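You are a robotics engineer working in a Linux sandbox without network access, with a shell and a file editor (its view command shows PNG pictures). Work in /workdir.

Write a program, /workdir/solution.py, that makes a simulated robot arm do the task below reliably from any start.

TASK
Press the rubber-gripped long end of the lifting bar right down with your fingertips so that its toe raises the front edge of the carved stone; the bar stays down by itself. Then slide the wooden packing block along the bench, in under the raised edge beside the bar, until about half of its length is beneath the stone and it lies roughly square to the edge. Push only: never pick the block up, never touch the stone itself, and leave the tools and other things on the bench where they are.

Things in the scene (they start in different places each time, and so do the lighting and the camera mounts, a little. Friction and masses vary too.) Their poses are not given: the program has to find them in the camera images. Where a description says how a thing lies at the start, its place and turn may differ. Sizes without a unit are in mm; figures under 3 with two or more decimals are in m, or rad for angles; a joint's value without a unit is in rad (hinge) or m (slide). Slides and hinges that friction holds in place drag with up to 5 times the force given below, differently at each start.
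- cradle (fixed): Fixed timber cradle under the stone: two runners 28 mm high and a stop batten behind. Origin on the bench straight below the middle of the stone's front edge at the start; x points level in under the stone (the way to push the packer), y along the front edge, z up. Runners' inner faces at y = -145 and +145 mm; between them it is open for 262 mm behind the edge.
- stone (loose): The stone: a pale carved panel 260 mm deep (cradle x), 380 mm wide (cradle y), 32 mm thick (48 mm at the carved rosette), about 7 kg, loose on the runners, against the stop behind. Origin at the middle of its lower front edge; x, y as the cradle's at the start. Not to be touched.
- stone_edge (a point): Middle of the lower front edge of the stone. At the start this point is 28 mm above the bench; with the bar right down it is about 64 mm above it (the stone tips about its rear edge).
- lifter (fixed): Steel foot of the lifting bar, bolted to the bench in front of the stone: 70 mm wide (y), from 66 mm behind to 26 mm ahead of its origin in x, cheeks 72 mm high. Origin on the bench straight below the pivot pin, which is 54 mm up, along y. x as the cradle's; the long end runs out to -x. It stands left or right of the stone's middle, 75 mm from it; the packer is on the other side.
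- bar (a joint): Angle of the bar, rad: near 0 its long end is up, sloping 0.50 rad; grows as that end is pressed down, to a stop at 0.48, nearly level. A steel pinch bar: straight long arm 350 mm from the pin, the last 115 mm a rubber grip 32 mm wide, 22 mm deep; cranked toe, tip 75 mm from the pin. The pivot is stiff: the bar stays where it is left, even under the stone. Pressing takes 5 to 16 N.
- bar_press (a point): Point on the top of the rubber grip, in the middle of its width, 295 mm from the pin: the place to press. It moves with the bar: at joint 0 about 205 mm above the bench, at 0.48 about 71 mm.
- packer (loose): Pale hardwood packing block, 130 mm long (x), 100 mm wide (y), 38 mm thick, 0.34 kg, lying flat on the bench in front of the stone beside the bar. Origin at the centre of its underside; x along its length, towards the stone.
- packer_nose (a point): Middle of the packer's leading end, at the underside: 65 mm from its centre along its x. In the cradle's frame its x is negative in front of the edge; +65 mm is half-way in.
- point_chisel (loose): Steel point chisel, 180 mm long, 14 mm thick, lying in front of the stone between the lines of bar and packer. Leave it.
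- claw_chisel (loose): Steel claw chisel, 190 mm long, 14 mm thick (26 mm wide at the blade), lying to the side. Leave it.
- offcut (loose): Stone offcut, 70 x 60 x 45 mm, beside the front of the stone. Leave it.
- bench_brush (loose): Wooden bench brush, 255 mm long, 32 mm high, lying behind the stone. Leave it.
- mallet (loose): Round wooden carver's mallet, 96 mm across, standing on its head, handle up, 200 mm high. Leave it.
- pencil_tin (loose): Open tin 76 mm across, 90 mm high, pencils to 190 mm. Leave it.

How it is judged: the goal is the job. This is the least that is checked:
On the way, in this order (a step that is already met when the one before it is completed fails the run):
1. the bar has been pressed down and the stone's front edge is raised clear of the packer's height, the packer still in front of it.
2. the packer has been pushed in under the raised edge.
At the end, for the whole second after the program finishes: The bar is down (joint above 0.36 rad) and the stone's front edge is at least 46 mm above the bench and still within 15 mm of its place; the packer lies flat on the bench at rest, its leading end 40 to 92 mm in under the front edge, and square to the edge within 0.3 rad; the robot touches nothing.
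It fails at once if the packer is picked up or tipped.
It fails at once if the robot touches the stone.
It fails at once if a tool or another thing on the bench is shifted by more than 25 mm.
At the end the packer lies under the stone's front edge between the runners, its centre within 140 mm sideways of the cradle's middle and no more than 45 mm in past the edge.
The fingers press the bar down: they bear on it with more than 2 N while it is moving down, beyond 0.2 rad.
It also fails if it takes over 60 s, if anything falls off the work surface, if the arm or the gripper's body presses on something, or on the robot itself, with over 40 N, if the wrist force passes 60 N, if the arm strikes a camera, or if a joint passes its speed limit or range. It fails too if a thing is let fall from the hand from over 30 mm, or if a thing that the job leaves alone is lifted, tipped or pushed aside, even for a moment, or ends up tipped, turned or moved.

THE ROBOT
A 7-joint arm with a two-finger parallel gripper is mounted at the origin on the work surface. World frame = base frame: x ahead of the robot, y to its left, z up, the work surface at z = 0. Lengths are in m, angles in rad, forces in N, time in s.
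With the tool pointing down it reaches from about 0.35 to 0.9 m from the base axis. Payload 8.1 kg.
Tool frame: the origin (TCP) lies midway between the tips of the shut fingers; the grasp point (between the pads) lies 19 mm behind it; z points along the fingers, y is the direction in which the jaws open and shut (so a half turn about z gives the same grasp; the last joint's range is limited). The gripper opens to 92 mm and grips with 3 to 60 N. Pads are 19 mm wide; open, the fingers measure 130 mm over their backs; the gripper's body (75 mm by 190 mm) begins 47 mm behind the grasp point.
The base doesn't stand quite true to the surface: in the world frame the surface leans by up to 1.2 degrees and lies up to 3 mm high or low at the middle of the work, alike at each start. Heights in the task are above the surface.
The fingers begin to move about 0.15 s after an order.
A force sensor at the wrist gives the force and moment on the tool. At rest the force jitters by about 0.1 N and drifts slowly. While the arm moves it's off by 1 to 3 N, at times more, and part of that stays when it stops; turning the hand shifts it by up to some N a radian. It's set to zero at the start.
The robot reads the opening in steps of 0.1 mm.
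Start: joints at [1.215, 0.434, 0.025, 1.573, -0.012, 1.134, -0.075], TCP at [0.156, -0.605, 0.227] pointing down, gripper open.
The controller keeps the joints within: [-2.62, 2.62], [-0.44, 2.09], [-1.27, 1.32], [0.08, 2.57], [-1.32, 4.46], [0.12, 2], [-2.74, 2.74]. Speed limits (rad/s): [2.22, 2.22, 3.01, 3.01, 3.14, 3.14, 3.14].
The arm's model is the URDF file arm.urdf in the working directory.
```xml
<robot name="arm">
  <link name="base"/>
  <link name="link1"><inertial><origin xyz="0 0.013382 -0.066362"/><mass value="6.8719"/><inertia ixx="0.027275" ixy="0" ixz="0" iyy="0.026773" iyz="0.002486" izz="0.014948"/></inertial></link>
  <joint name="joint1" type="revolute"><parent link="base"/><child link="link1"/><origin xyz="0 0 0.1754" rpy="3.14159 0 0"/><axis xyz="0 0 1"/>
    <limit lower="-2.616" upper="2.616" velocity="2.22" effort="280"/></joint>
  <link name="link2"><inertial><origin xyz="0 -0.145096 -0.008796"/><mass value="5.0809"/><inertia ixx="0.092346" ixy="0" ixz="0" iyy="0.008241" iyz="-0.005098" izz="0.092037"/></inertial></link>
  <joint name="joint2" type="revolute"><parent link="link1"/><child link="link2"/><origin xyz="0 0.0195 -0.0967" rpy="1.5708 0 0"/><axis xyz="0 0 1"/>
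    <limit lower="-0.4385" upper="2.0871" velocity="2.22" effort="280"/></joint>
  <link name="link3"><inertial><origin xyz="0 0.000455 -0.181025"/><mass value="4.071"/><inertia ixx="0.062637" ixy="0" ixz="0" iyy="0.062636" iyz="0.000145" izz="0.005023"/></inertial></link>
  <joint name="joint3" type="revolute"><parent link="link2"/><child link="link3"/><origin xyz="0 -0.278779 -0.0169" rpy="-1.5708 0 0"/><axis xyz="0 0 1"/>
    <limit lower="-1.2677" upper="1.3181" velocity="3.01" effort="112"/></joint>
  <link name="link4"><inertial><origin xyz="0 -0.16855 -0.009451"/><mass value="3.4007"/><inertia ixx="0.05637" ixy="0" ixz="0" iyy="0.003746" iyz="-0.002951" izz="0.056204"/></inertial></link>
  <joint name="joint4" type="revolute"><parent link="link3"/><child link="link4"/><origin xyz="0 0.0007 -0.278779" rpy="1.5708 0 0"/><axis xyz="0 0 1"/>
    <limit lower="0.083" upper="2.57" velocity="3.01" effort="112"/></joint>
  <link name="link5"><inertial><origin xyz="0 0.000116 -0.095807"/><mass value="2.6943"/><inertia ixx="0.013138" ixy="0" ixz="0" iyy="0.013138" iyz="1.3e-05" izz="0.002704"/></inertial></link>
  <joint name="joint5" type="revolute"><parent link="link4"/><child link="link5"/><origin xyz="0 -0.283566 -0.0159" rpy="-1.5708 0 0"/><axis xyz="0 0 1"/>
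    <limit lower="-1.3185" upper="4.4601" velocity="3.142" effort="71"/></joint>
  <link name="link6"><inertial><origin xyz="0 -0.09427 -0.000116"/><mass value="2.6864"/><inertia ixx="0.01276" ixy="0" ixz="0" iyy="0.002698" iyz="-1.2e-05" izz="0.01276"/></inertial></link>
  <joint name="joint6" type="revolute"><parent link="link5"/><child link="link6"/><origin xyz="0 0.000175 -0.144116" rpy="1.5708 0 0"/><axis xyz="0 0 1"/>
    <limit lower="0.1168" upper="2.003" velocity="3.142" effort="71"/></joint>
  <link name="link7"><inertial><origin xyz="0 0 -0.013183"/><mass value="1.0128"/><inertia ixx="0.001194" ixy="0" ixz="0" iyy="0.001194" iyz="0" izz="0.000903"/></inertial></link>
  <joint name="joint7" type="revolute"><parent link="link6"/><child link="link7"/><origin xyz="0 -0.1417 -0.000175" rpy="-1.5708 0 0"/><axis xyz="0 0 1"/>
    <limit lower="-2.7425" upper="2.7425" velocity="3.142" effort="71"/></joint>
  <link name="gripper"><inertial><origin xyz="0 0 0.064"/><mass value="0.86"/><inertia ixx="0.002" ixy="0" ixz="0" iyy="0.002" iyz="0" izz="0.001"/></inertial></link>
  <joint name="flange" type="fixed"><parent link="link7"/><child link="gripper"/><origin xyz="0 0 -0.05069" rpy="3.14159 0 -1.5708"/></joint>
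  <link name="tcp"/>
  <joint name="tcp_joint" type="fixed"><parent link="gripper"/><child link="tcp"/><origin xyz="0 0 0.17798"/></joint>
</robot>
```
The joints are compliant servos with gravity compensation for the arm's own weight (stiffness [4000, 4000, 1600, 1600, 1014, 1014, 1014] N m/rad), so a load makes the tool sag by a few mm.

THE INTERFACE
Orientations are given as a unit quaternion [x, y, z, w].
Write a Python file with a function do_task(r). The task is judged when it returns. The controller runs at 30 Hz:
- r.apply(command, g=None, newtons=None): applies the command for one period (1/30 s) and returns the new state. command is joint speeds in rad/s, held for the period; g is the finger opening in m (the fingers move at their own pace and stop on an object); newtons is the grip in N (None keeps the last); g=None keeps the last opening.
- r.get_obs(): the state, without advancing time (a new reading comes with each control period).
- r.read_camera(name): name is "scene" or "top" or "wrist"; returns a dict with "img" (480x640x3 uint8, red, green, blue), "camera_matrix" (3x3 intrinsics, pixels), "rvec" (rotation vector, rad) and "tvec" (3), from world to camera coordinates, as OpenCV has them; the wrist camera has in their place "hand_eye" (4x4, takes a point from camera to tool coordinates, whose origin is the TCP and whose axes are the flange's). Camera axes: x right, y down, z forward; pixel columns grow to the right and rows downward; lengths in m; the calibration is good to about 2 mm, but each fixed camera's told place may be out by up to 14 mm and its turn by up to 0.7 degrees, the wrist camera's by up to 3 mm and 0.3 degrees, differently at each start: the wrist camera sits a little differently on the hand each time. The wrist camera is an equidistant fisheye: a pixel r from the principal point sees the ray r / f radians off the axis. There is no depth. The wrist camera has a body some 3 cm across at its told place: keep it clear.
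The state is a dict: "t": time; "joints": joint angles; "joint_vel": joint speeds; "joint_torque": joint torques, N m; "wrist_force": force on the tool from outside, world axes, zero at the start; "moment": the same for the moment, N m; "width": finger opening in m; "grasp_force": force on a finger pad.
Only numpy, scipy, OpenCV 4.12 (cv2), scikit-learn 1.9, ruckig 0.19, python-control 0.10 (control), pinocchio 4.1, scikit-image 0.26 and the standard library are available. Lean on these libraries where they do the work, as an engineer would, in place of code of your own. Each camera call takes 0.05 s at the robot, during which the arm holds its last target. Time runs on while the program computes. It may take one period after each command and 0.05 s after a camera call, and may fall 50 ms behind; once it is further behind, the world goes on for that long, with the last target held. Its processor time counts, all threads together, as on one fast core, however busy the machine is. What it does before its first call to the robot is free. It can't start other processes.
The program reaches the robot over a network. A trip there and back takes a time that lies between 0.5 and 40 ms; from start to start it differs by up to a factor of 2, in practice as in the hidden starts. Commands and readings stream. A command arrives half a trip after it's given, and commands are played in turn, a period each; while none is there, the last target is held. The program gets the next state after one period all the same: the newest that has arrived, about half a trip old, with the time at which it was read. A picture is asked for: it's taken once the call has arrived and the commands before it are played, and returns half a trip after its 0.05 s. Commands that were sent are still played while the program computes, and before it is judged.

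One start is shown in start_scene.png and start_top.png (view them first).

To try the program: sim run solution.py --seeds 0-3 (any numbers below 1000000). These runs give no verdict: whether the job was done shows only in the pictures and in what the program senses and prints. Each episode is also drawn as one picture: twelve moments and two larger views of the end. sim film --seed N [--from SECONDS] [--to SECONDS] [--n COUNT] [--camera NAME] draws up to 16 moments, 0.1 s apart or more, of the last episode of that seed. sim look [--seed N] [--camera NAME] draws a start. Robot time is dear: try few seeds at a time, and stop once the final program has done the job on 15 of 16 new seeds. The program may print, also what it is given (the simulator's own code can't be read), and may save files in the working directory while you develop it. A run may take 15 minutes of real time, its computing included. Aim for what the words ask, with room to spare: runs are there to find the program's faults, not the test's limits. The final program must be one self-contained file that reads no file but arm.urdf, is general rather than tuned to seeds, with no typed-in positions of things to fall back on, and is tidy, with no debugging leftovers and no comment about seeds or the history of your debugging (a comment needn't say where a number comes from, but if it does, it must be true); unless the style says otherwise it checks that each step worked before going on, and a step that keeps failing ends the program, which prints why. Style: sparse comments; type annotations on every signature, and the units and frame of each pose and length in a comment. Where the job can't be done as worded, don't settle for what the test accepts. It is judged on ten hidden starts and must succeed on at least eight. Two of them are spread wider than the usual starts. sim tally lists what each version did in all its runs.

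View /workdir/start_scene.png

View /workdir/start_top.png

```bash
cd /workdir; ls -la; sim --help; cat arm.urdf | head -50; nproc
```

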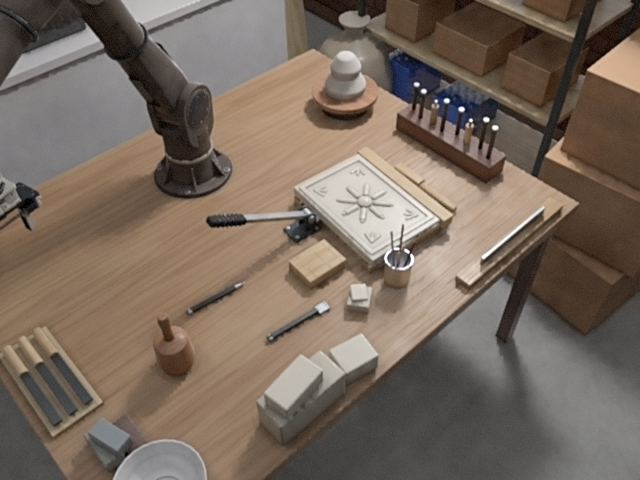

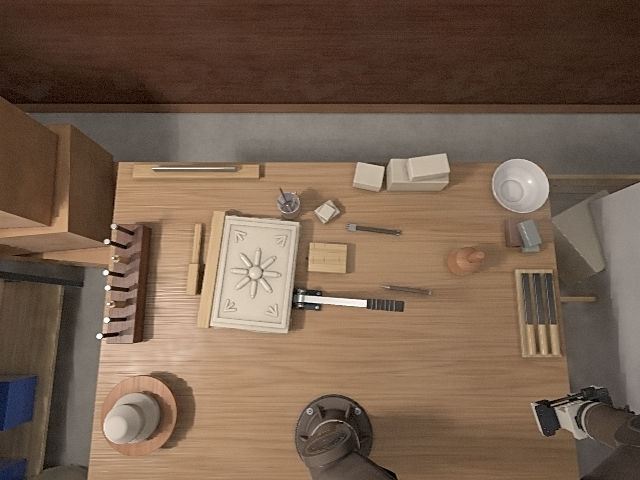

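```text
total 896
drwxr-xr-x  3 agent agent   4096 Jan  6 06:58 .
drwxr-xr-x 23 root  root    4096 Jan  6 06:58 ..
-rw-r--r--  1 agent agent   3467 Jan  1  1970 arm.urdf
drwxr-xr-x  2 agent agent   4096 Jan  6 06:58 pics
-rw-r--r--  1 agent agent 447777 Jan  1  1970 start_scene.png
-rw-r--r--  1 agent agent 446608 Jan  1  1970 start_top.png
usage: sim [-h] {run,look,film,tally} ...

positional arguments:
  {run,look,film,tally}

options:
  -h, --help            show this help message and exit
<robot name="arm">
  <link name="base"/>
  <link name="link1"><inertial><origin xyz="0 0.013382 -0.066362"/><mass value="6.8719"/><inertia ixx="0.027275" ixy="0" ixz="0" iyy="0.026773" iyz="0.002486" izz="0.014948"/></inertial></link>
  <joint name="joint1" type="revolute"><parent link="base"/><child link="link1"/><origin xyz="0 0 0.1754" rpy="3.14159 0 0"/><axis xyz="0 0 1"/>
    <limit lower="-2.616" upper="2.616" velocity="2.22" effort="280"/></joint>
  <link name="link2"><inertial><origin xyz="0 -0.145096 -0.008796"/><mass value="5.0809"/><inertia ixx="0.092346" ixy="0" ixz="0" iyy="0.008241" iyz="-0.005098" izz="0.092037"/></inertial></link>
  <joint name="joint2" type="revolute"><parent link="link1"/><child link="link2"/><origin xyz="0 0.0195 -0.0967" rpy="1.5708 0 0"/><axis xyz="0 0 1"/>
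    <limit lower="-0.4385" upper="2.0871" velocity="2.22" effort="280"/></joint>
  <link name="link3"><inertial><origin xyz="0 0.000455 -0.181025"/><mass value="4.071"/><inertia ixx="0.062637" ixy="0" ixz="0" iyy="0.062636" iyz="0.000145" izz="0.005023"/></inertial></link>
  <joint name="joint3" type="revolute"><parent link="link2"/><child link="link3"/><origin xyz="0 -0.278779 -0.0169" rpy="-1.5708 0 0"/><axis xyz="0 0 1"/>
    <limit lower="-1.2677" upper="1.3181" velocity="3.01" effort="112"/></joint>
  <link name="link4"><inertial><origin xyz="0 -0.16855 -0.009451"/><mass value="3.4007"/><inertia ixx="0.05637" ixy="0" ixz="0" iyy="0.003746" iyz="-0.002951" izz="0.056204"/></inertial></link>
  <joint name="joint4" type="revolute"><parent link="link3"/><child link="link4"/><origin xyz="0 0.0007 -0.278779" rpy="1.5708 0 0"/><axis xyz="0 0 1"/>
    <limit lower="0.083" upper="2.57" velocity="3.01" effort="112"/></joint>
  <link name="link5"><inertial><origin xyz="0 0.000116 -0.095807"/><mass value="2.6943"/><inertia ixx="0.013138" ixy="0" ixz="0" iyy="0.013138" iyz="1.3e-05" izz="0.002704"/></inertial></link>
  <joint name="joint5" type="revolute"><parent link="link4"/><child link="link5"/><origin xyz="0 -0.283566 -0.0159" rpy="-1.5708 0 0"/><axis xyz="0 0 1"/>
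    <limit lower="-1.3185" upper="4.4601" velocity="3.142" effort="71"/></joint>
  <link name="link6"><inertial><origin xyz="0 -0.09427 -0.000116"/><mass value="2.6864"/><inertia ixx="0.01276" ixy="0" ixz="0" iyy="0.002698" iyz="-1.2e-05" izz="0.01276"/></inertial></link>
  <joint name="joint6" type="revolute"><parent link="link5"/><child link="link6"/><origin xyz="0 0.000175 -0.144116" rpy="1.5708 0 0"/><axis xyz="0 0 1"/>
    <limit lower="0.1168" upper="2.003" velocity="3.142" effort="71"/></joint>
  <link name="link7"><inertial><origin xyz="0 0 -0.013183"/><mass value="1.0128"/><inertia ixx="0.001194" ixy="0" ixz="0" iyy="0.001194" iyz="0" izz="0.000903"/></inertial></link>
  <joint name="joint7" type="revolute"><parent link="link6"/><child link="link7"/><origin xyz="0 -0.1417 -0.000175" rpy="-1.5708 0 0"/><axis xyz="0 0 1"/>
    <limit lower="-2.7425" upper="2.7425" velocity="3.142" effort="71"/></joint>
  <link name="gripper"><inertial><origin xyz="0 0 0.064"/><mass value="0.86"/><inertia ixx="0.002" ixy="0" ixz="0" iyy="0.002" iyz="0" izz="0.001"/></inertial></link>
  <joint name="flange" type="fixed"><parent link="link7"/><child link="gripper"/><origin xyz="0 0 -0.05069" rpy="3.14159 0 -1.5708"/></joint>
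  <link name="tcp"/>
  <joint name="tcp_joint" type="fixed"><parent link="gripper"/><child link="tcp"/><origin xyz="0 0 0.17798"/></joint>
</robot>4
```

```bash
cd /workdir; sim run --help; sim look --help; sim film --help; sim tally --help; ls pics; for s in 0 1 2; do sim look --seed $s --camera top; done; sim look --seed 0 --camera wrist
```

```text
usage: sim run [-h] [--seeds SEEDS] [--film] program

positional arguments:
  program

options:
  -h, --help     show this help message and exit
  --seeds SEEDS
  --film
usage: sim look [-h] [--seed SEED] [--camera CAMERA]

options:
  -h, --help       show this help message and exit
  --seed SEED
  --camera CAMERA
usage: sim film [-h] [--seed SEED] [--from START] [--to STOP] [--n N]
                [--camera CAMERA]

options:
  -h, --help       show this help message and exit
  --seed SEED
  --from START
  --to STOP
  --n N
  --camera CAMERA
usage: sim tally [-h] [program]

positional arguments:
  program

options:
  -h, --help  show this help message and exit
picture: /workdir/pics/look_1.png
picture: /workdir/pics/look_2.png
picture: /workdir/pics/look_3.png
picture: /workdir/pics/look_4.png
```

View /workdir/pics/look_1.png

View /workdir/pics/look_2.png

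View /workdir/pics/look_3.png

View /workdir/pics/look_4.png

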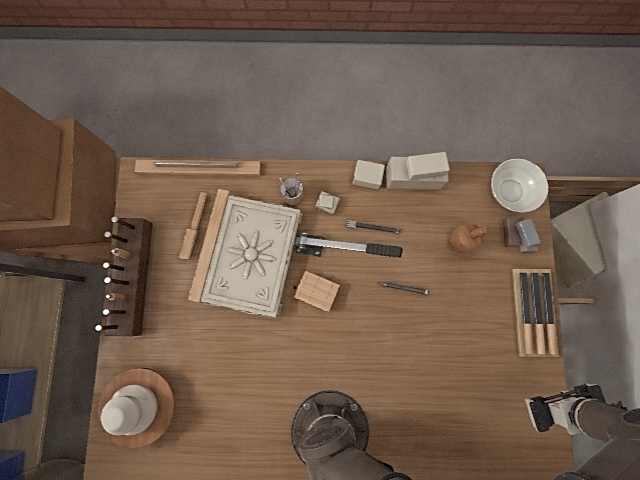

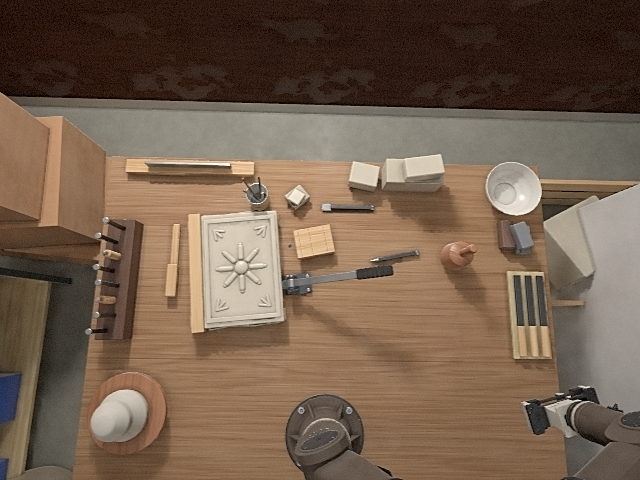

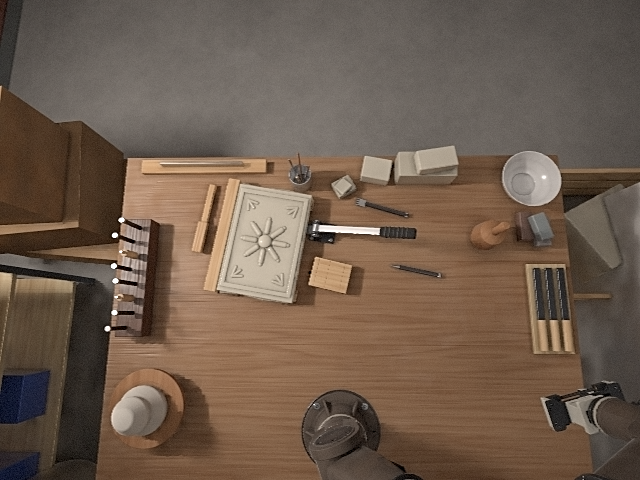

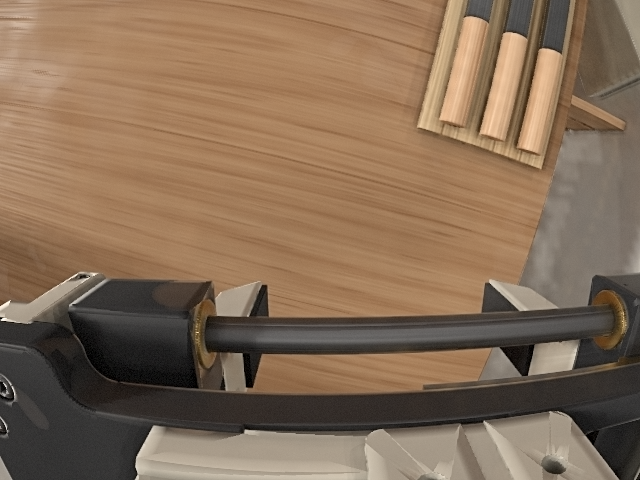

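```bash
cd /workdir; mkdir -p dev data; cat > dev/cap0.py <<'E'
import numpy as np, pickle, time
def do_task(r):
    np.set_printoptions(precision=4,suppress=True)
    d={n:r.read_camera(n) for n in ("top","scene","wrist")}
    for n in d: print(n,{k:v for k,v in d[n].items() if k!='img'})
    print(r.get_obs())
    pickle.dump(d,open('data/cap0.pkl','wb'))
E
sim run dev/cap0.py --seeds 0; ls data pics
for s in 3 4 5 6 7 8 9 10 11 12 13 14; do sim look --seed $s --camera top; done
```

```text
seed 0: ran (1.46 s)
  peaks (forces smoothed over 0.04 s; joint_speed as a share of its limit): {'wrist_N': 0.02, 'joint_speed': 0.0}
  printed:
    top {'camera_matrix': array([[388.6933,   0.    , 322.1895],
           [  0.    , 388.6933, 241.4741],
           [  0.    ,   0.    ,   1.    ]]), 'rvec': array([ 2.1392, -2.1276,  0.1849]), 'tvec': array([0.0294, 0.6334, 1.3022])}
    scene {'camera_matrix': array([[630.111 ,   0.    , 326.4443],
           [  0.    , 630.111 , 244.7664],
           [  0.    ,   0.    ,   1.    ]]), 'rvec': array([ 2.2264,  0.9584, -0.3836]), 'tvec': array([-0.4402, -0.2015,  2.1143])}
    wrist {'camera_matrix': array([[411.8482,   0.    , 324.6427],
           [  0.    , 411.8482, 242.0477],
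           [  0.    ,   0.    ,   1.    ]]), 'hand_eye': array([[-0.0009, -0.9701, -0.2425,  0.0667],
           [ 1.    , -0.0007, -0.0012, -0.0215],
           [ 0.001 , -0.2425,  0.9701, -0.1575],
           [ 0.    ,  0.    ,  0.    ,  1.    ]])}
    {'t': 0.1583, 'joints': array([ 1.2154,  0.4352,  0.025 ,  1.5741, -0.0116,  1.134 , -0.0751]), 'joint_vel': array([ 0.    , -0.0001,  0.0004, -0.    , -0.0003, -0.    ,  0.0004]), 'joint_torque': array([ -0.7465, -66.7231,   0.5764, -31.47  ,  -0.1237,   0.0415,
             0.0073]), 'wrist_force': array([-0.1553,  0.1317, -0.1706]), 'moment': array([-0.0023, -0.0013,  0.001 ]), 'grasp_force': 0.0, 'width': 0.091809}
1 run
data:
cap0.pkl

pics:
look_1.png
look_2.png
look_3.png
look_4.png
picture: /workdir/pics/look_5.png
picture: /workdir/pics/look_6.png
picture: /workdir/pics/look_7.png
picture: /workdir/pics/look_8.png
picture: /workdir/pics/look_9.png
picture: /workdir/pics/look_10.png
picture: /workdir/pics/look_11.png
picture: /workdir/pics/look_12.png
picture: /workdir/pics/look_13.png
picture: /workdir/pics/look_14.png
picture: /workdir/pics/look_15.png
picture: /workdir/pics/look_16.png
```

```bash
cd /workdir; python3 -c "
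import cv2,numpy as np
ims=[cv2.imread(f'pics/look_{i}.png')[120:400,130:560] for i in range(5,17)]
cv2.imwrite('data/m.png',np.vstack([np.hstack(ims[i:i+3]) for i in range(0,12,3)]))
import pickle
d=pickle.load(open('data/cap0.pkl','rb'))
for n in ('top','scene'):
  R=cv2.Rodrigues(d[n]['rvec'])[0];print(R,-R.T@d[n]['tvec'])
"
```

View /workdir/data/m.png

```text
[[ 0.00522199 -0.99998231  0.00284728]
 [-0.98547843 -0.00562946 -0.16970729]
 [ 0.16972032 -0.00191973 -0.9854904 ]] [0.4030134  0.03549297 1.39068809]
[[ 0.68629565  0.72731384 -0.00358625]
 [ 0.52888787 -0.50243288 -0.68398744]
 [-0.49927538  0.46752088 -0.72948497]] [ 1.46433367 -0.76956766  1.40298235]
```

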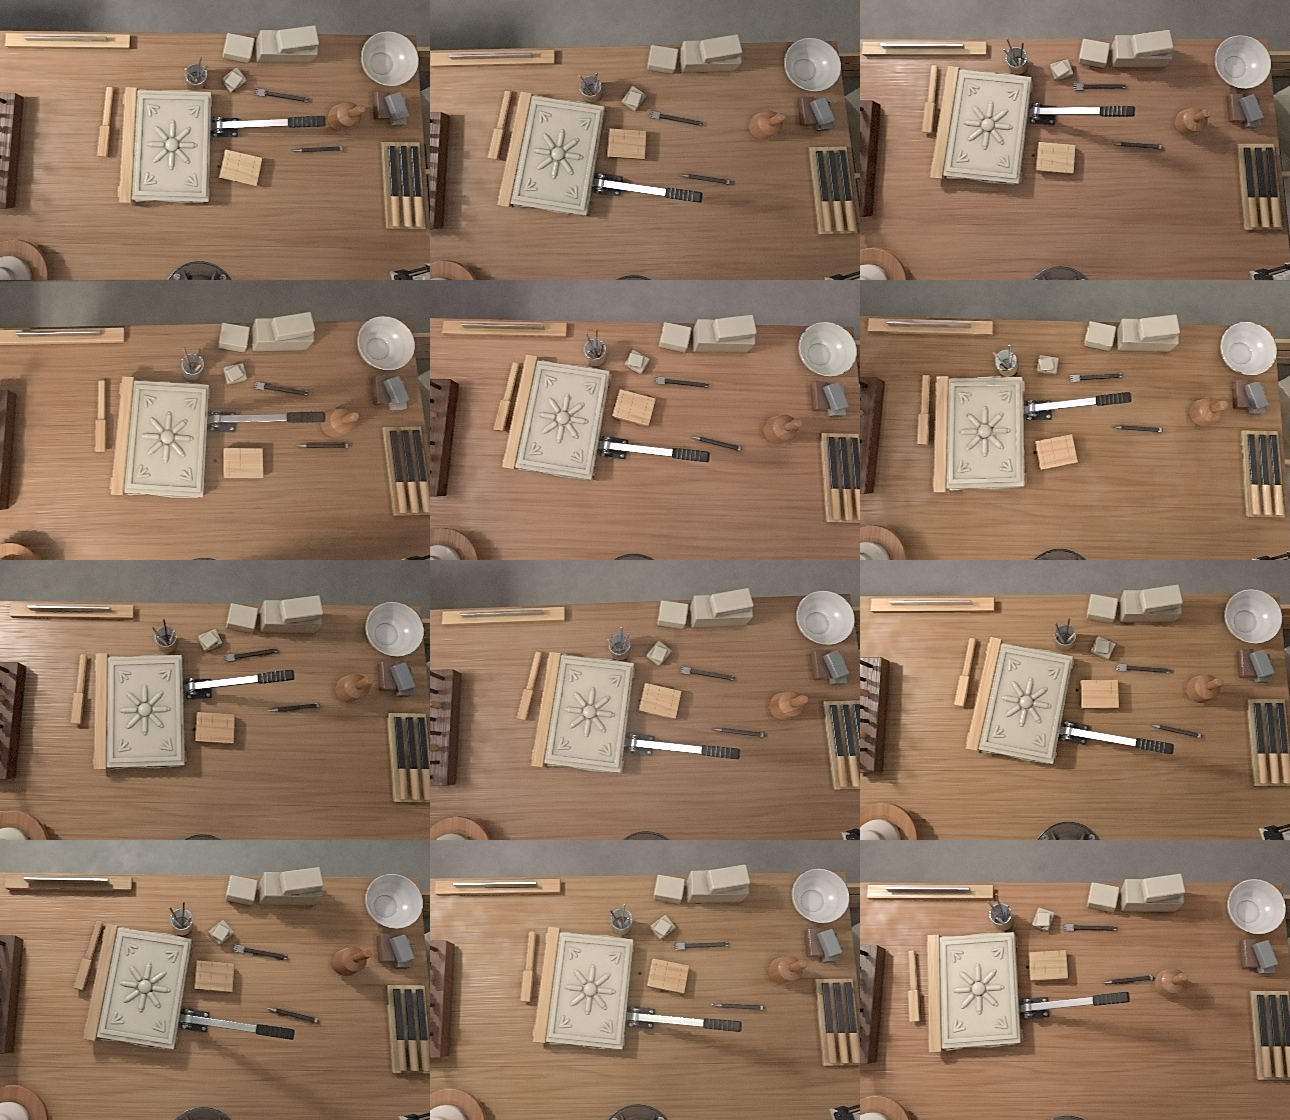

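```bash
cd /workdir; cat > solution.py <<'E'
"""Lever up the stone's front edge with the lifting bar, then push the packer in under it.

Lengths are in m, angles in rad, forces in N. A pose is a 4x4 matrix in the world (base) frame
unless its comment says otherwise. The cradle frame lies on the bench below the middle of the
stone's front edge: x in under the stone, y along the edge, z up.
"""
from __future__ import annotations

from dataclasses import dataclass
from pathlib import Path
from typing import Any, Callable

import cv2
import numpy as np
import pinocchio as pin
from scipy.ndimage import map_coordinates
from scipy.optimize import least_squares
from scipy.spatial.transform import Rotation

Array = np.ndarray
cv2.setNumThreads(1)

PERIOD = 1 / 30  # s
JOINT_LOW = np.array([-2.62, -0.44, -1.27, 0.08, -1.32, 0.12, -2.74]) + 0.04
JOINT_HIGH = np.array([2.62, 2.09, 1.32, 2.57, 4.46, 2.0, 2.74]) - 0.04
JOINT_SPEED = 0.6 * np.array([2.22, 2.22, 3.01, 3.01, 3.14, 3.14, 3.14])  # rad/s


class StepFailed(Exception):
    """A step did not work; the message says why."""


def pose(x: float = 0.0, y: float = 0.0, z: float = 0.0, yaw: float = 0.0, pitch: float = 0.0,
         roll: float = 0.0) -> Array:
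    out = np.eye(4)
    out[:3, :3] = Rotation.from_euler("ZYX", [yaw, pitch, roll]).as_matrix()
    out[:3, 3] = x, y, z
    return out


def hand_down(x: float, y: float, z: float, yaw: float = 0.0) -> Array:
    return pose(x, y, z, yaw, roll=np.pi)


def transform(frame: Array, points: Array) -> Array:
    return points @ frame[:3, :3].T + frame[:3, 3]


def heading(frame: Array) -> float:
    return float(np.arctan2(frame[1, 0], frame[0, 0]))


def ease(s: float) -> float:
    return s ** 3 * (10 - 15 * s + 6 * s * s)


@dataclass
class View:
    img: Array
    intrinsics: Array
    pose: Array
    fisheye: bool

    def project(self, points: Array) -> Array:
        p = transform(np.linalg.inv(self.pose), points)
        if self.fisheye:
            radial = np.maximum(np.hypot(p[..., 0], p[..., 1]), 1e-9)
            scale = np.arctan2(radial, p[..., 2]) / radial
        else:
            scale = 1 / p[..., 2]
        return p[..., :2] * scale[..., None] * np.diag(self.intrinsics)[:2] + self.intrinsics[:2, 2]


class Arm:
    def __init__(self, r: Any) -> None:
        self.model = pin.buildModelFromUrdf("arm.urdf")
        self.data = self.model.createData()
        self.tcp_id = self.model.getFrameId("tcp")
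        self.r = r
        self.state = r.get_obs()
        self.target = np.array(self.state["joints"])

    def fk(self, q: Array) -> Array:
        pin.framesForwardKinematics(self.model, self.data, q)
        return self.data.oMf[self.tcp_id].homogeneous.copy()

    def ik(self, goal: Array, q: Array) -> Array:
        for _ in range(60):
            now = self.fk(q)
            error = np.r_[goal[:3, 3] - now[:3, 3], pin.log3(goal[:3, :3] @ now[:3, :3].T)]
            if np.abs(error).max() < 2e-5:
                return q
            jac = pin.computeFrameJacobian(self.model, self.data, q, self.tcp_id, pin.LOCAL_WORLD_ALIGNED)
            jac[:, 2] = 0
            step = jac.T @ np.linalg.solve(jac @ jac.T + 1e-5 * np.eye(6), error)
            q = np.clip(q + step * min(1.0, 0.3 / np.abs(step).max()), JOINT_LOW, JOINT_HIGH)
        raise StepFailed(f"the arm cannot reach {np.round(goal[:3, 3], 3)}")

    def tcp(self) -> Array:
        return self.fk(np.array(self.state["joints"]))

    def step(self, q: Array, opening: float | None = None) -> None:
        speed = (q - self.target) / PERIOD
        speed /= max(1.0, np.abs(speed / JOINT_SPEED).max())
        self.target = self.target + speed * PERIOD
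        self.state = self.r.apply(speed, g=opening)

    def hold(self, seconds: float, opening: float | None = None) -> None:
        for _ in range(round(seconds / PERIOD)):
            self.step(self.target, opening)

    def move(self, goal: Array, speed: float = 0.3, opening: float | None = None) -> None:
        start = self.fk(self.target)
        turn = pin.log3(start[:3, :3].T @ goal[:3, :3])
        shift = goal[:3, 3] - start[:3, 3]
        count = int(np.ceil(max(np.linalg.norm(shift) / speed, np.linalg.norm(turn) / 0.9, 0.5) / PERIOD))
        for i in range(1, count + 1):
            s = ease(i / count)
            at = np.eye(4)
            at[:3, :3] = start[:3, :3] @ pin.exp3(s * turn)
            at[:3, 3] = start[:3, 3] + s * shift
            self.step(self.ik(at, self.target), opening)

    def look(self, name: str) -> View:
        shot = self.r.read_camera(name)
        if name == "wrist":
            at = self.tcp() @ shot["hand_eye"]
        else:
            at = np.eye(4)
            at[:3, :3], at[:3, 3] = cv2.Rodrigues(shot["rvec"])[0], shot["tvec"]
            at = np.linalg.inv(at)
        return View(shot["img"].astype(np.float32), shot["camera_matrix"], at, name == "wrist")


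def sample(view: View, points: Array) -> Array:
    px = view.project(points).astype(np.float32).reshape(-1, points.shape[-2], 2)
    out = cv2.remap(view.img, px, None, cv2.INTER_LINEAR, borderMode=cv2.BORDER_REPLICATE)
    return out.reshape(*points.shape[:-1], 3)


def patch(xs: Array, ys: Array, z: float) -> Array:
    x, y = np.meshgrid(xs, ys, indexing="ij")
    return np.stack([x, y, np.full_like(x, z)], -1)


def find_stone(view: View) -> tuple[Array, int]:
    cell = 0.006
    xs, ys = np.arange(0.1, 1.1, cell), np.arange(-0.7, 0.8, cell)
    rgb = sample(view, patch(xs, ys, 0.06))
    total = rgb.sum(-1) + 1
    warm = (rgb[..., 0] - rgb[..., 2]) / total
    pale = (np.clip((0.14 - warm) / 0.05, 0, 1) * np.clip((total / np.median(total) - 0.9) / 0.2, 0, 1)).astype(np.float32)
    u, v = np.meshgrid(*2 * [np.arange(-45, 46) * cell], indexing="ij")
    best = (-1, 0, 0, 0)
    for yaw in np.arange(0, np.pi, 0.05):
        out = np.maximum(np.abs(u * np.cos(yaw) + v * np.sin(yaw)) - 0.13, np.abs(v * np.cos(yaw) - u * np.sin(yaw)) - 0.19)
        inside, ring = out < 0, (out > 0) & (out < 0.025)
        score = cv2.filter2D(pale, -1, (inside / inside.sum() - ring / ring.sum()).astype(np.float32), borderType=cv2.BORDER_CONSTANT)
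        i, j = np.unravel_index(score.argmax(), score.shape)
        best = max(best, (score[i, j], xs[i], ys[j], yaw))
    options = []
    for flip in (0, np.pi):
        cradle = pose(best[1], best[2], 0, best[3] + flip) @ pose(-0.13)
        for side in (1, -1):
            foot = transform(cradle, patch(np.linspace(-0.10, -0.02, 12), side * 0.075 + np.linspace(-0.03, 0.03, 12), 0.02))
            options.append((np.percentile(sample(view, foot).sum(-1), 30), cradle, side))
    options.sort(key=lambda o: o[0])
    print(np.round(best,3), [round(float(o[0])) for o in options])
    return options[0][1:]
E
cat > dev/t1.py <<'E'
import sys; sys.path.insert(0,'.')
from solution import *
import pickle,time
np.set_printoptions(precision=3,suppress=True)
d=pickle.load(open('data/cap0.pkl','rb'))
class R:
    def get_obs(s): return dict(joints=np.array([1.215, 0.434, 0.025, 1.573, -0.012, 1.134, -0.075]))
    def read_camera(s,n): return d[n]
a=Arm(R()); print(a.tcp(), heading(a.tcp()))
v=a.look('top')
for i in [1,2,3]+list(range(5,17)):
    v.img=cv2.imread(f'pics/look_{i}.png')[...,::-1].astype(np.float32)
    t=time.time();c,s=find_stone(v); print(c[:3,3],heading(c),s,time.time()-t)
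for p in [(0.55,-0.1,0.35),(0.4,0.05,0.012),(0.35,-0.2,0.07),(0.75,-0.25,0.35),(0.8,-0.2,0.25)]:
  for yaw in (0,np.pi/2,np.pi,-np.pi/2):
    try: print(p,round(yaw,2),a.ik(hand_down(*p,yaw),a.target))
    except Exception as e: print(p,yaw,e)
E
python3 dev/t1.py
```

```text
[[ 0.968  0.25   0.001  0.157]
 [ 0.25  -0.968 -0.001 -0.605]
 [ 0.     0.001 -1.     0.227]
 [ 0.     0.     0.     1.   ]] 0.25304093704447855
[0.864 0.586 0.278 1.35 ] [158, 233, 252, 341]
[0.558 0.151 0.   ] 1.35 -1 0.12847161293029785
[0.811 0.544 0.308 1.65 ] [238, 384, 391, 425]
[0.554 0.178 0.   ] 1.6500000000000001 1 0.133103609085083
[0.893 0.634 0.23  1.4  ] [106, 298, 330, 403]
[0.612 0.102 0.   ] 1.4000000000000001 -1 0.13403916358947754
[0.867 0.55  0.104 1.55 ] [138, 351, 370, 415]
[ 0.547 -0.026  0.   ] 1.55 -1 0.1313784122467041
[0.837 0.52  0.254 1.45 ] [148, 311, 412, 419]
[0.504 0.125 0.   ] 1.4500000000000002 1 0.134871244430542
[0.8   0.622 0.254 1.45 ] [133, 243, 400, 426]
[0.606 0.125 0.   ] 1.4500000000000002 -1 0.1398305892944336
[0.842 0.508 0.116 1.5  ] [225, 284, 359, 410]
[ 0.499 -0.014  0.   ] 1.4999999999999998 -1 0.1412029266357422
[0.868 0.574 0.236 1.4  ] [189, 401, 464, 501]
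[0.552 0.108 0.   ] 1.4000000000000001 1 0.14581298828125
[0.865 0.526 0.26  1.6  ] [169, 365, 380, 395]
[0.53 0.13 0.  ] 1.6 -1 0.14515376091003418
[0.888 0.532 0.194 1.6  ] [105, 373, 383, 388]
[0.536 0.064 0.   ] 1.6 -1 0.15824031829833984
[0.911 0.526 0.146 1.45 ] [242, 331, 346, 397]
[0.51  0.017 0.   ] 1.4500000000000002 1 0.152923583984375
[0.916 0.562 0.122 1.4  ] [159, 244, 356, 414]
[ 0.54  -0.006  0.   ] 1.4000000000000001 1 0.16486239433288574
[0.818 0.544 0.194 1.4  ] [160, 324, 358, 393]
[0.522 0.066 0.   ] 1.4000000000000001 1 0.15842390060424805
[0.882 0.538 0.146 1.45 ] [206, 302, 388, 406]
[0.522 0.017 0.   ] 1.4500000000000002 1 0.15581154823303223
[0.804 0.538 0.284 1.65 ] [170, 257, 328, 448]
[0.548 0.154 0.   ] 1.6500000000000001 1 0.1605989933013916
(0.55, -0.1, 0.35) 0 [ 0.065  0.251  0.025  1.537 -0.006  1.354 -1.48 ]
(0.55, -0.1, 0.35) 1.57 [ 0.065  0.25   0.025  1.537 -0.006  1.354  0.091]
(0.55, -0.1, 0.35) 3.14 [ 0.065  0.251  0.025  1.537 -0.006  1.354  1.661]
(0.55, -0.1, 0.35) -1.5707963267948966 the arm cannot reach [ 0.55 -0.1   0.35]
(0.4, 0.05, 0.012) 0 [-0.277  0.436  0.025  2.314 -0.028  0.392 -1.799]
(0.4, 0.05, 0.012) 1.57 [-0.277  0.436  0.025  2.314 -0.028  0.392 -0.229]
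(0.4, 0.05, 0.012) 3.14 [-0.277  0.436  0.025  2.314 -0.028  0.392  1.342]
(0.4, 0.05, 0.012) -1.5707963267948966 the arm cannot reach [0.4   0.05  0.012]
(0.35, -0.2, 0.07) 0 [ 0.366  0.313  0.025  2.269 -0.014  0.56  -1.169]
(0.35, -0.2, 0.07) 1.57 [ 0.366  0.313  0.025  2.269 -0.014  0.56   0.402]
(0.35, -0.2, 0.07) 3.14 [ 0.366  0.313  0.025  2.269 -0.014  0.56   1.973]
(0.35, -0.2, 0.07) -1.5707963267948966 the arm cannot reach [ 0.35 -0.2   0.07]
(0.75, -0.25, 0.35) 0 [ 0.244  0.706  0.025  0.81  -0.016  1.626 -1.308]
(0.75, -0.25, 0.35) 1.57 [ 0.244  0.706  0.025  0.81  -0.016  1.626  0.263]
(0.75, -0.25, 0.35) 3.14 [ 0.244  0.706  0.025  0.81  -0.016  1.626  1.833]
(0.75, -0.25, 0.35) -1.5707963267948966 the arm cannot reach [ 0.75 -0.25  0.35]
(0.8, -0.2, 0.25) 0 [ 0.17   0.793  0.025  0.88  -0.018  1.469 -1.381]
(0.8, -0.2, 0.25) 1.57 [ 0.17   0.793  0.025  0.879 -0.018  1.469  0.19 ]
(0.8, -0.2, 0.25) 3.14 [ 0.17   0.793  0.025  0.879 -0.018  1.469  1.76 ]
(0.8, -0.2, 0.25) -1.5707963267948966 the arm cannot reach [ 0.8  -0.2   0.25]
```

```bash
cd /workdir; cp solution.py dev/cap1.py; cat >> dev/cap1.py <<'E'

def do_task(r):
    import pickle,time
    a=Arm(r)
    top=a.look('top'); sc=a.look('scene')
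    c,s=find_stone(top)
    views=[top,sc]
    up=a.tcp(); up[2,3]=0.33
    a.move(up,opening=0.0)
    for g in [hand_down(-0.15,0.067,0.33,-np.pi/2), hand_down(-0.02,0.067,0.30,-np.pi/2),hand_down(-0.12,-s*0.03,0.30,0), hand_down(-0.36,s*0.075,0.30,0), hand_down(-0.18,-s*0.06,0.30,0),hand_down(-0.16,-s*0.06,0.15,0)]:
        a.move(c@g); a.hold(0.3)
        views.append(a.look('wrist')); print(a.state['t'],a.state['wrist_force'],a.tcp()[:3,3]-(c@g)[:3,3])
    pickle.dump((c,s,[(v.img.astype(np.uint8),v.intrinsics,v.pose,v.fisheye) for v in views]),open(f'data/cap1_{c[0,3]:.3f}.pkl','wb'))
E
sim run dev/cap1.py --seeds 0-1; ls data; python3 -c "
import pickle,glob,cv2,numpy as np
for i,f in enumerate(sorted(glob.glob('data/cap1_*'))):
  v=[x[0][...,::-1] for x in pickle.load(open(f,'rb'))[2][2:]]
  cv2.imwrite(f'data/w{i}.png',np.vstack([np.hstack(v[:3]),np.hstack(v[3:])]))
"
```

View /workdir/data/w0.png

View /workdir/data/w1.png

```text
seed 0: ran (10.92 s, 0.1 s of it while the program computed)
  peaks (forces smoothed over 0.04 s; joint_speed as a share of its limit): {'wrist_N': 6.9, 'joint_speed': 0.6}
  printed:
    [0.864 0.586 0.278 1.35 ] [158, 233, 252, 341]
    3.3417 [ 2.20523165 -0.97726939 -0.20396315] [-5.73697283e-05  1.81649600e-06  9.74073819e-05]
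    4.1917 [ 1.8932381  -0.7635809  -0.12866952] [-5.05675141e-05  1.63699726e-04 -2.30543841e-05]
    6.3083 [-4.87180338 -1.55448058 -0.48495752] [-2.90719871e-05 -1.67153033e-05  8.94886166e-05]
    7.5667 [-4.49079971 -1.69678128 -0.11610849] [-4.45688924e-05 -9.44208438e-05 -4.10444741e-05]
    8.6833 [-4.95090956 -1.6862091  -0.3417546 ] [-5.45733875e-05  1.32460318e-04  1.71842726e-04]
    9.5667 [-4.74788911 -1.87045439 -0.07059463] [ 6.06629653e-05  4.01810954e-05 -3.26594630e-05]
seed 1: ran (10.98 s, 0.1 s of it while the program computed)
  peaks (forces smoothed over 0.04 s; joint_speed as a share of its limit): {'wrist_N': 6.66, 'joint_speed': 0.6}
  printed:
    [0.881 0.532 0.308 1.65 ] [236, 366, 409, 421]
    3.4 [-0.42172796 -0.02307018  0.38656222] [-5.55600320e-05  7.65439337e-07  7.87618084e-05]
    4.2583 [-0.31458041 -0.36541035 -0.17913288] [-7.90079525e-05  1.72390489e-04  2.54123067e-05]
    6.375 [0.35073656 4.59839673 0.00794268] [-2.78720429e-05 -7.92536742e-06  1.99256419e-05]
    7.625 [ 0.90944522  4.54243266 -0.09485435] [-7.16325180e-05 -1.04129714e-04  8.17648473e-05]
    8.7417 [ 9.82765922e-01  4.19775057e+00 -6.23181756e-04] [ 6.97319974e-06  1.18813346e-04 -7.97076038e-05]
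    9.6333 [ 1.1832443   4.5237727  -0.02628997] [ 6.16695431e-06  3.99155233e-05 -1.58059379e-04]
seed 0 drawn, picture: /workdir/pics/film_3_0.png
seed 1 drawn, picture: /workdir/pics/film_3_1.png
2 run
cap0.pkl
cap1_0.542.pkl
cap1_0.558.pkl
m.png
```

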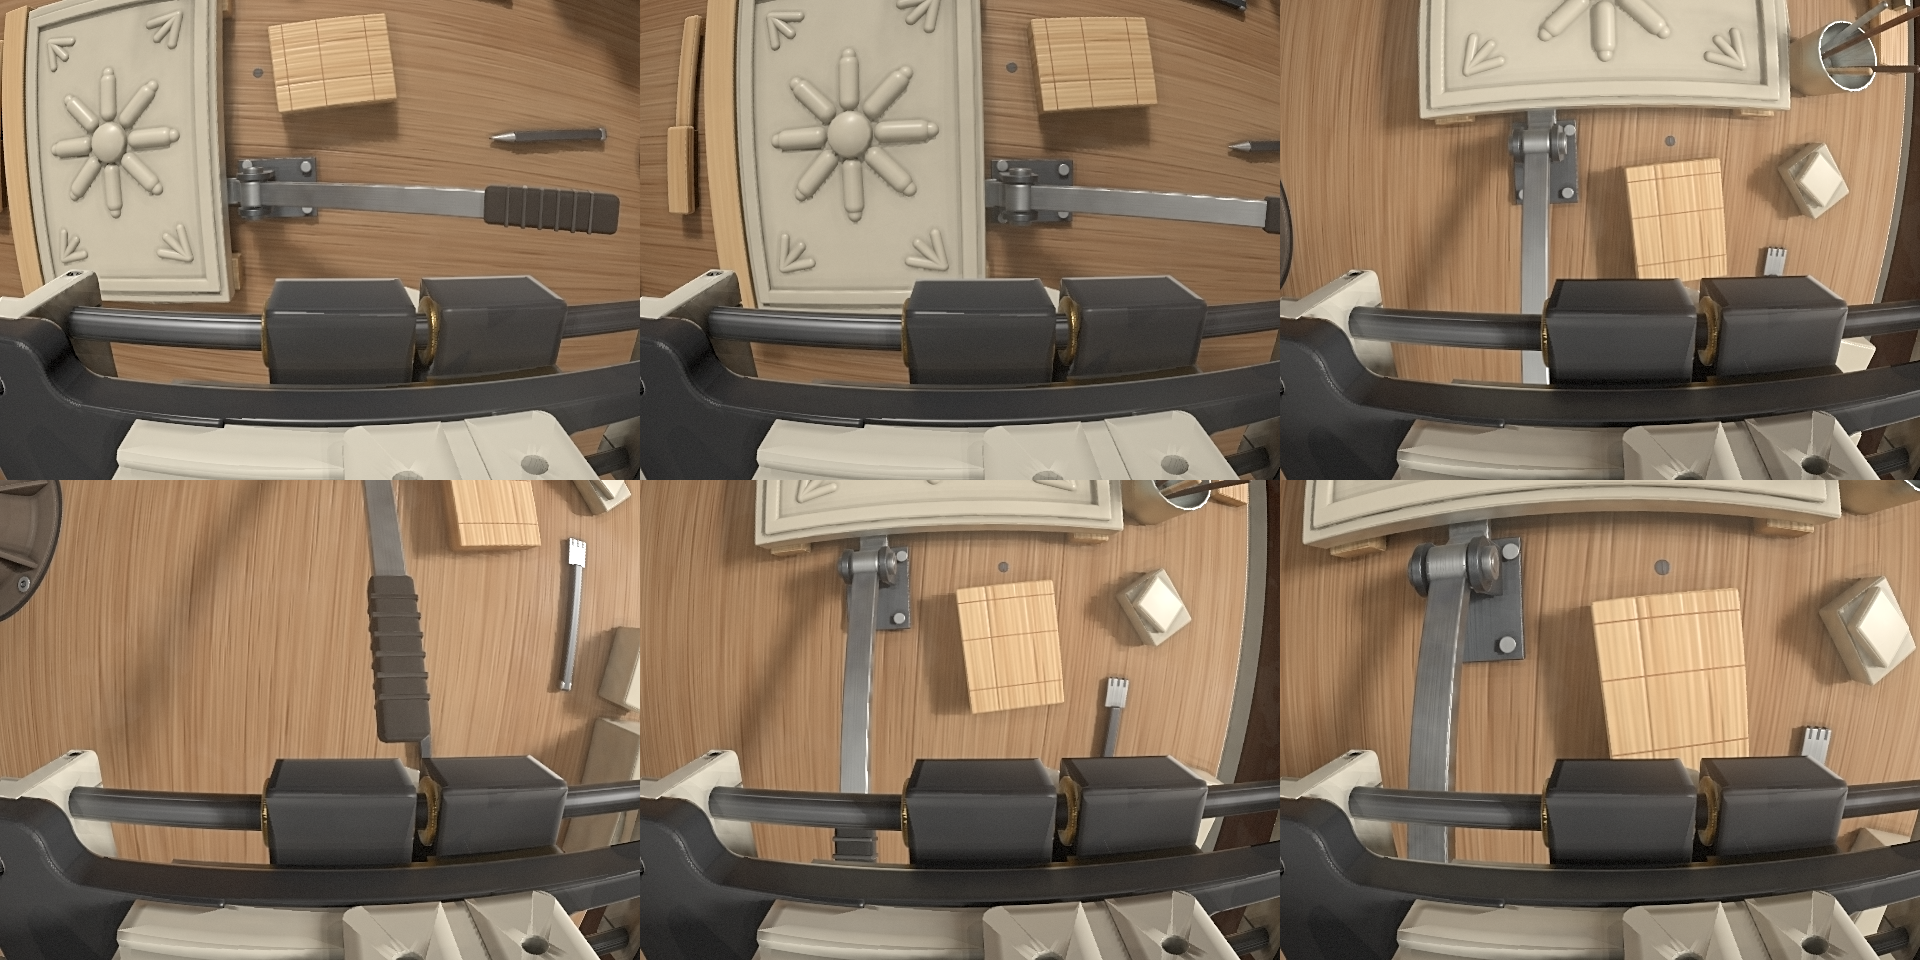

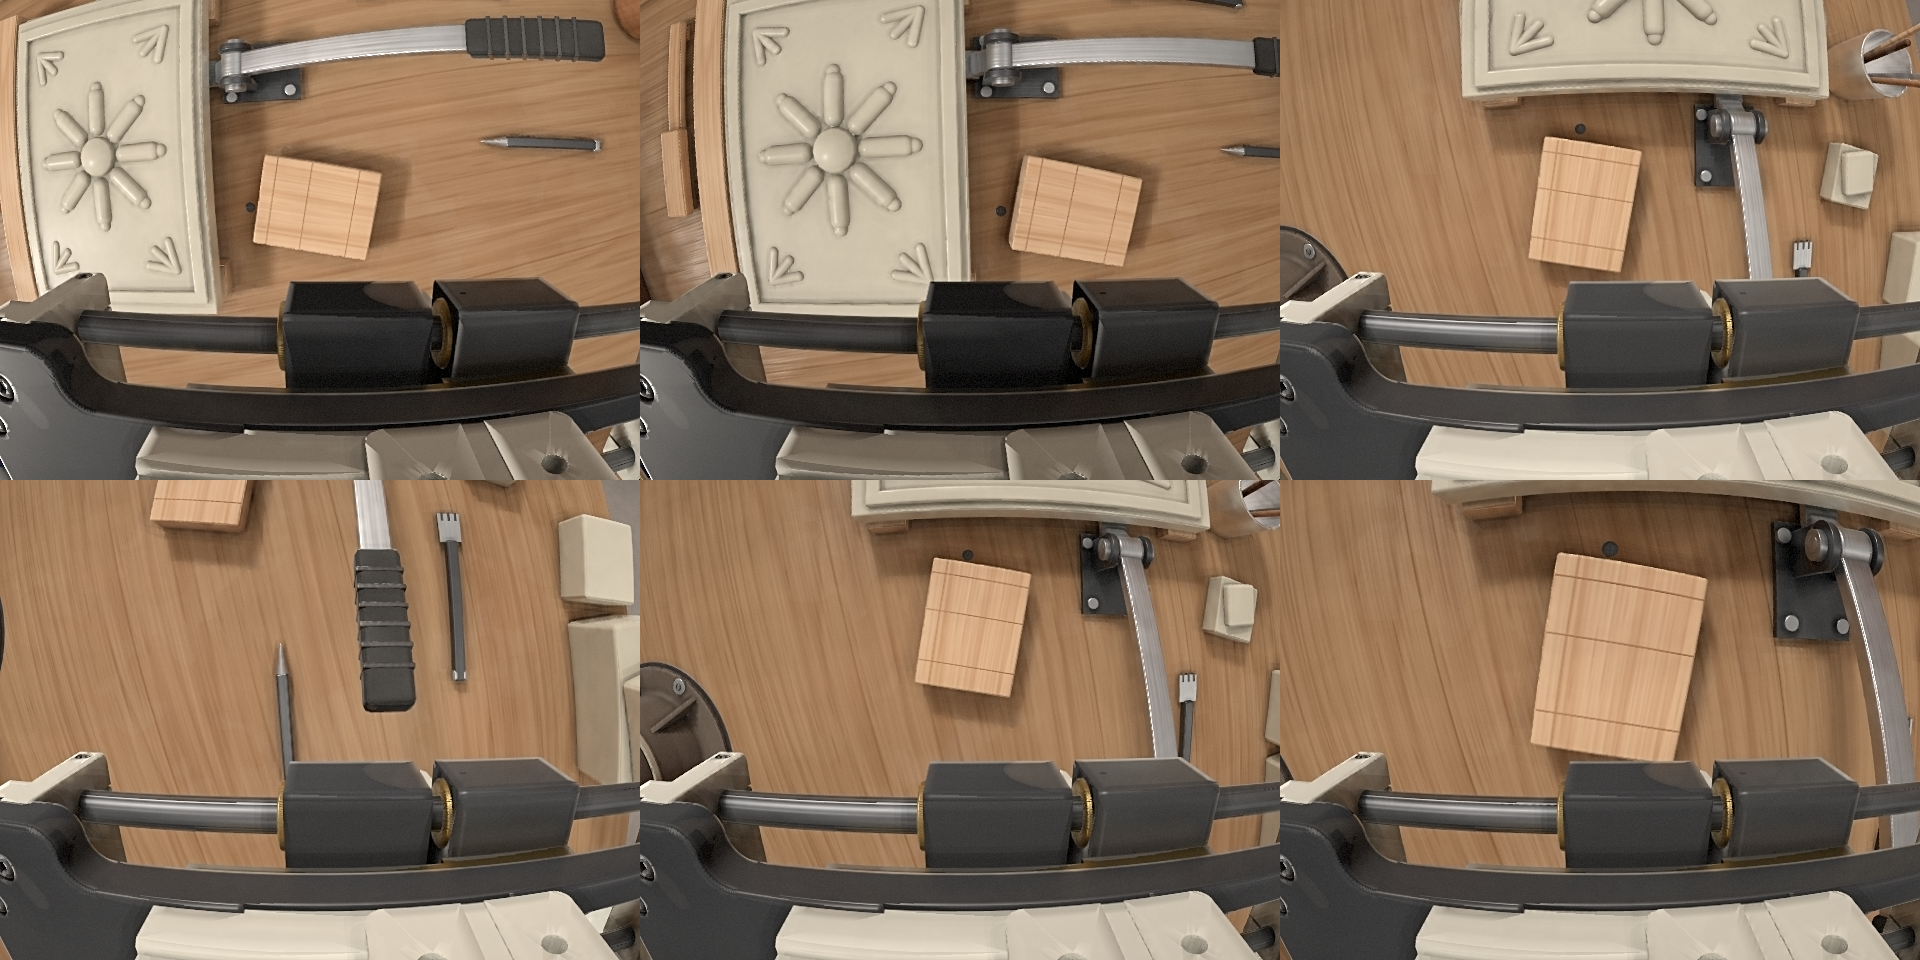

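```bash
cd /workdir; python3 -c "
import cv2,numpy as np
a=cv2.imread('data/w0.png');b=cv2.imread('data/w1.png')
cr=lambda im,x,y:cv2.resize(im[y-30:y+30,x-30:x+30],None,fx=6,fy=6,interpolation=cv2.INTER_CUBIC)
cv2.imwrite('data/z.png',np.vstack([np.hstack([cr(a,1662,567),cr(a,1011,68),cr(a,1670,141)]),np.hstack([cr(b,1610,549),cr(b,1001,211),cr(b,1580,129)])]))
"
```

View /workdir/data/z.png

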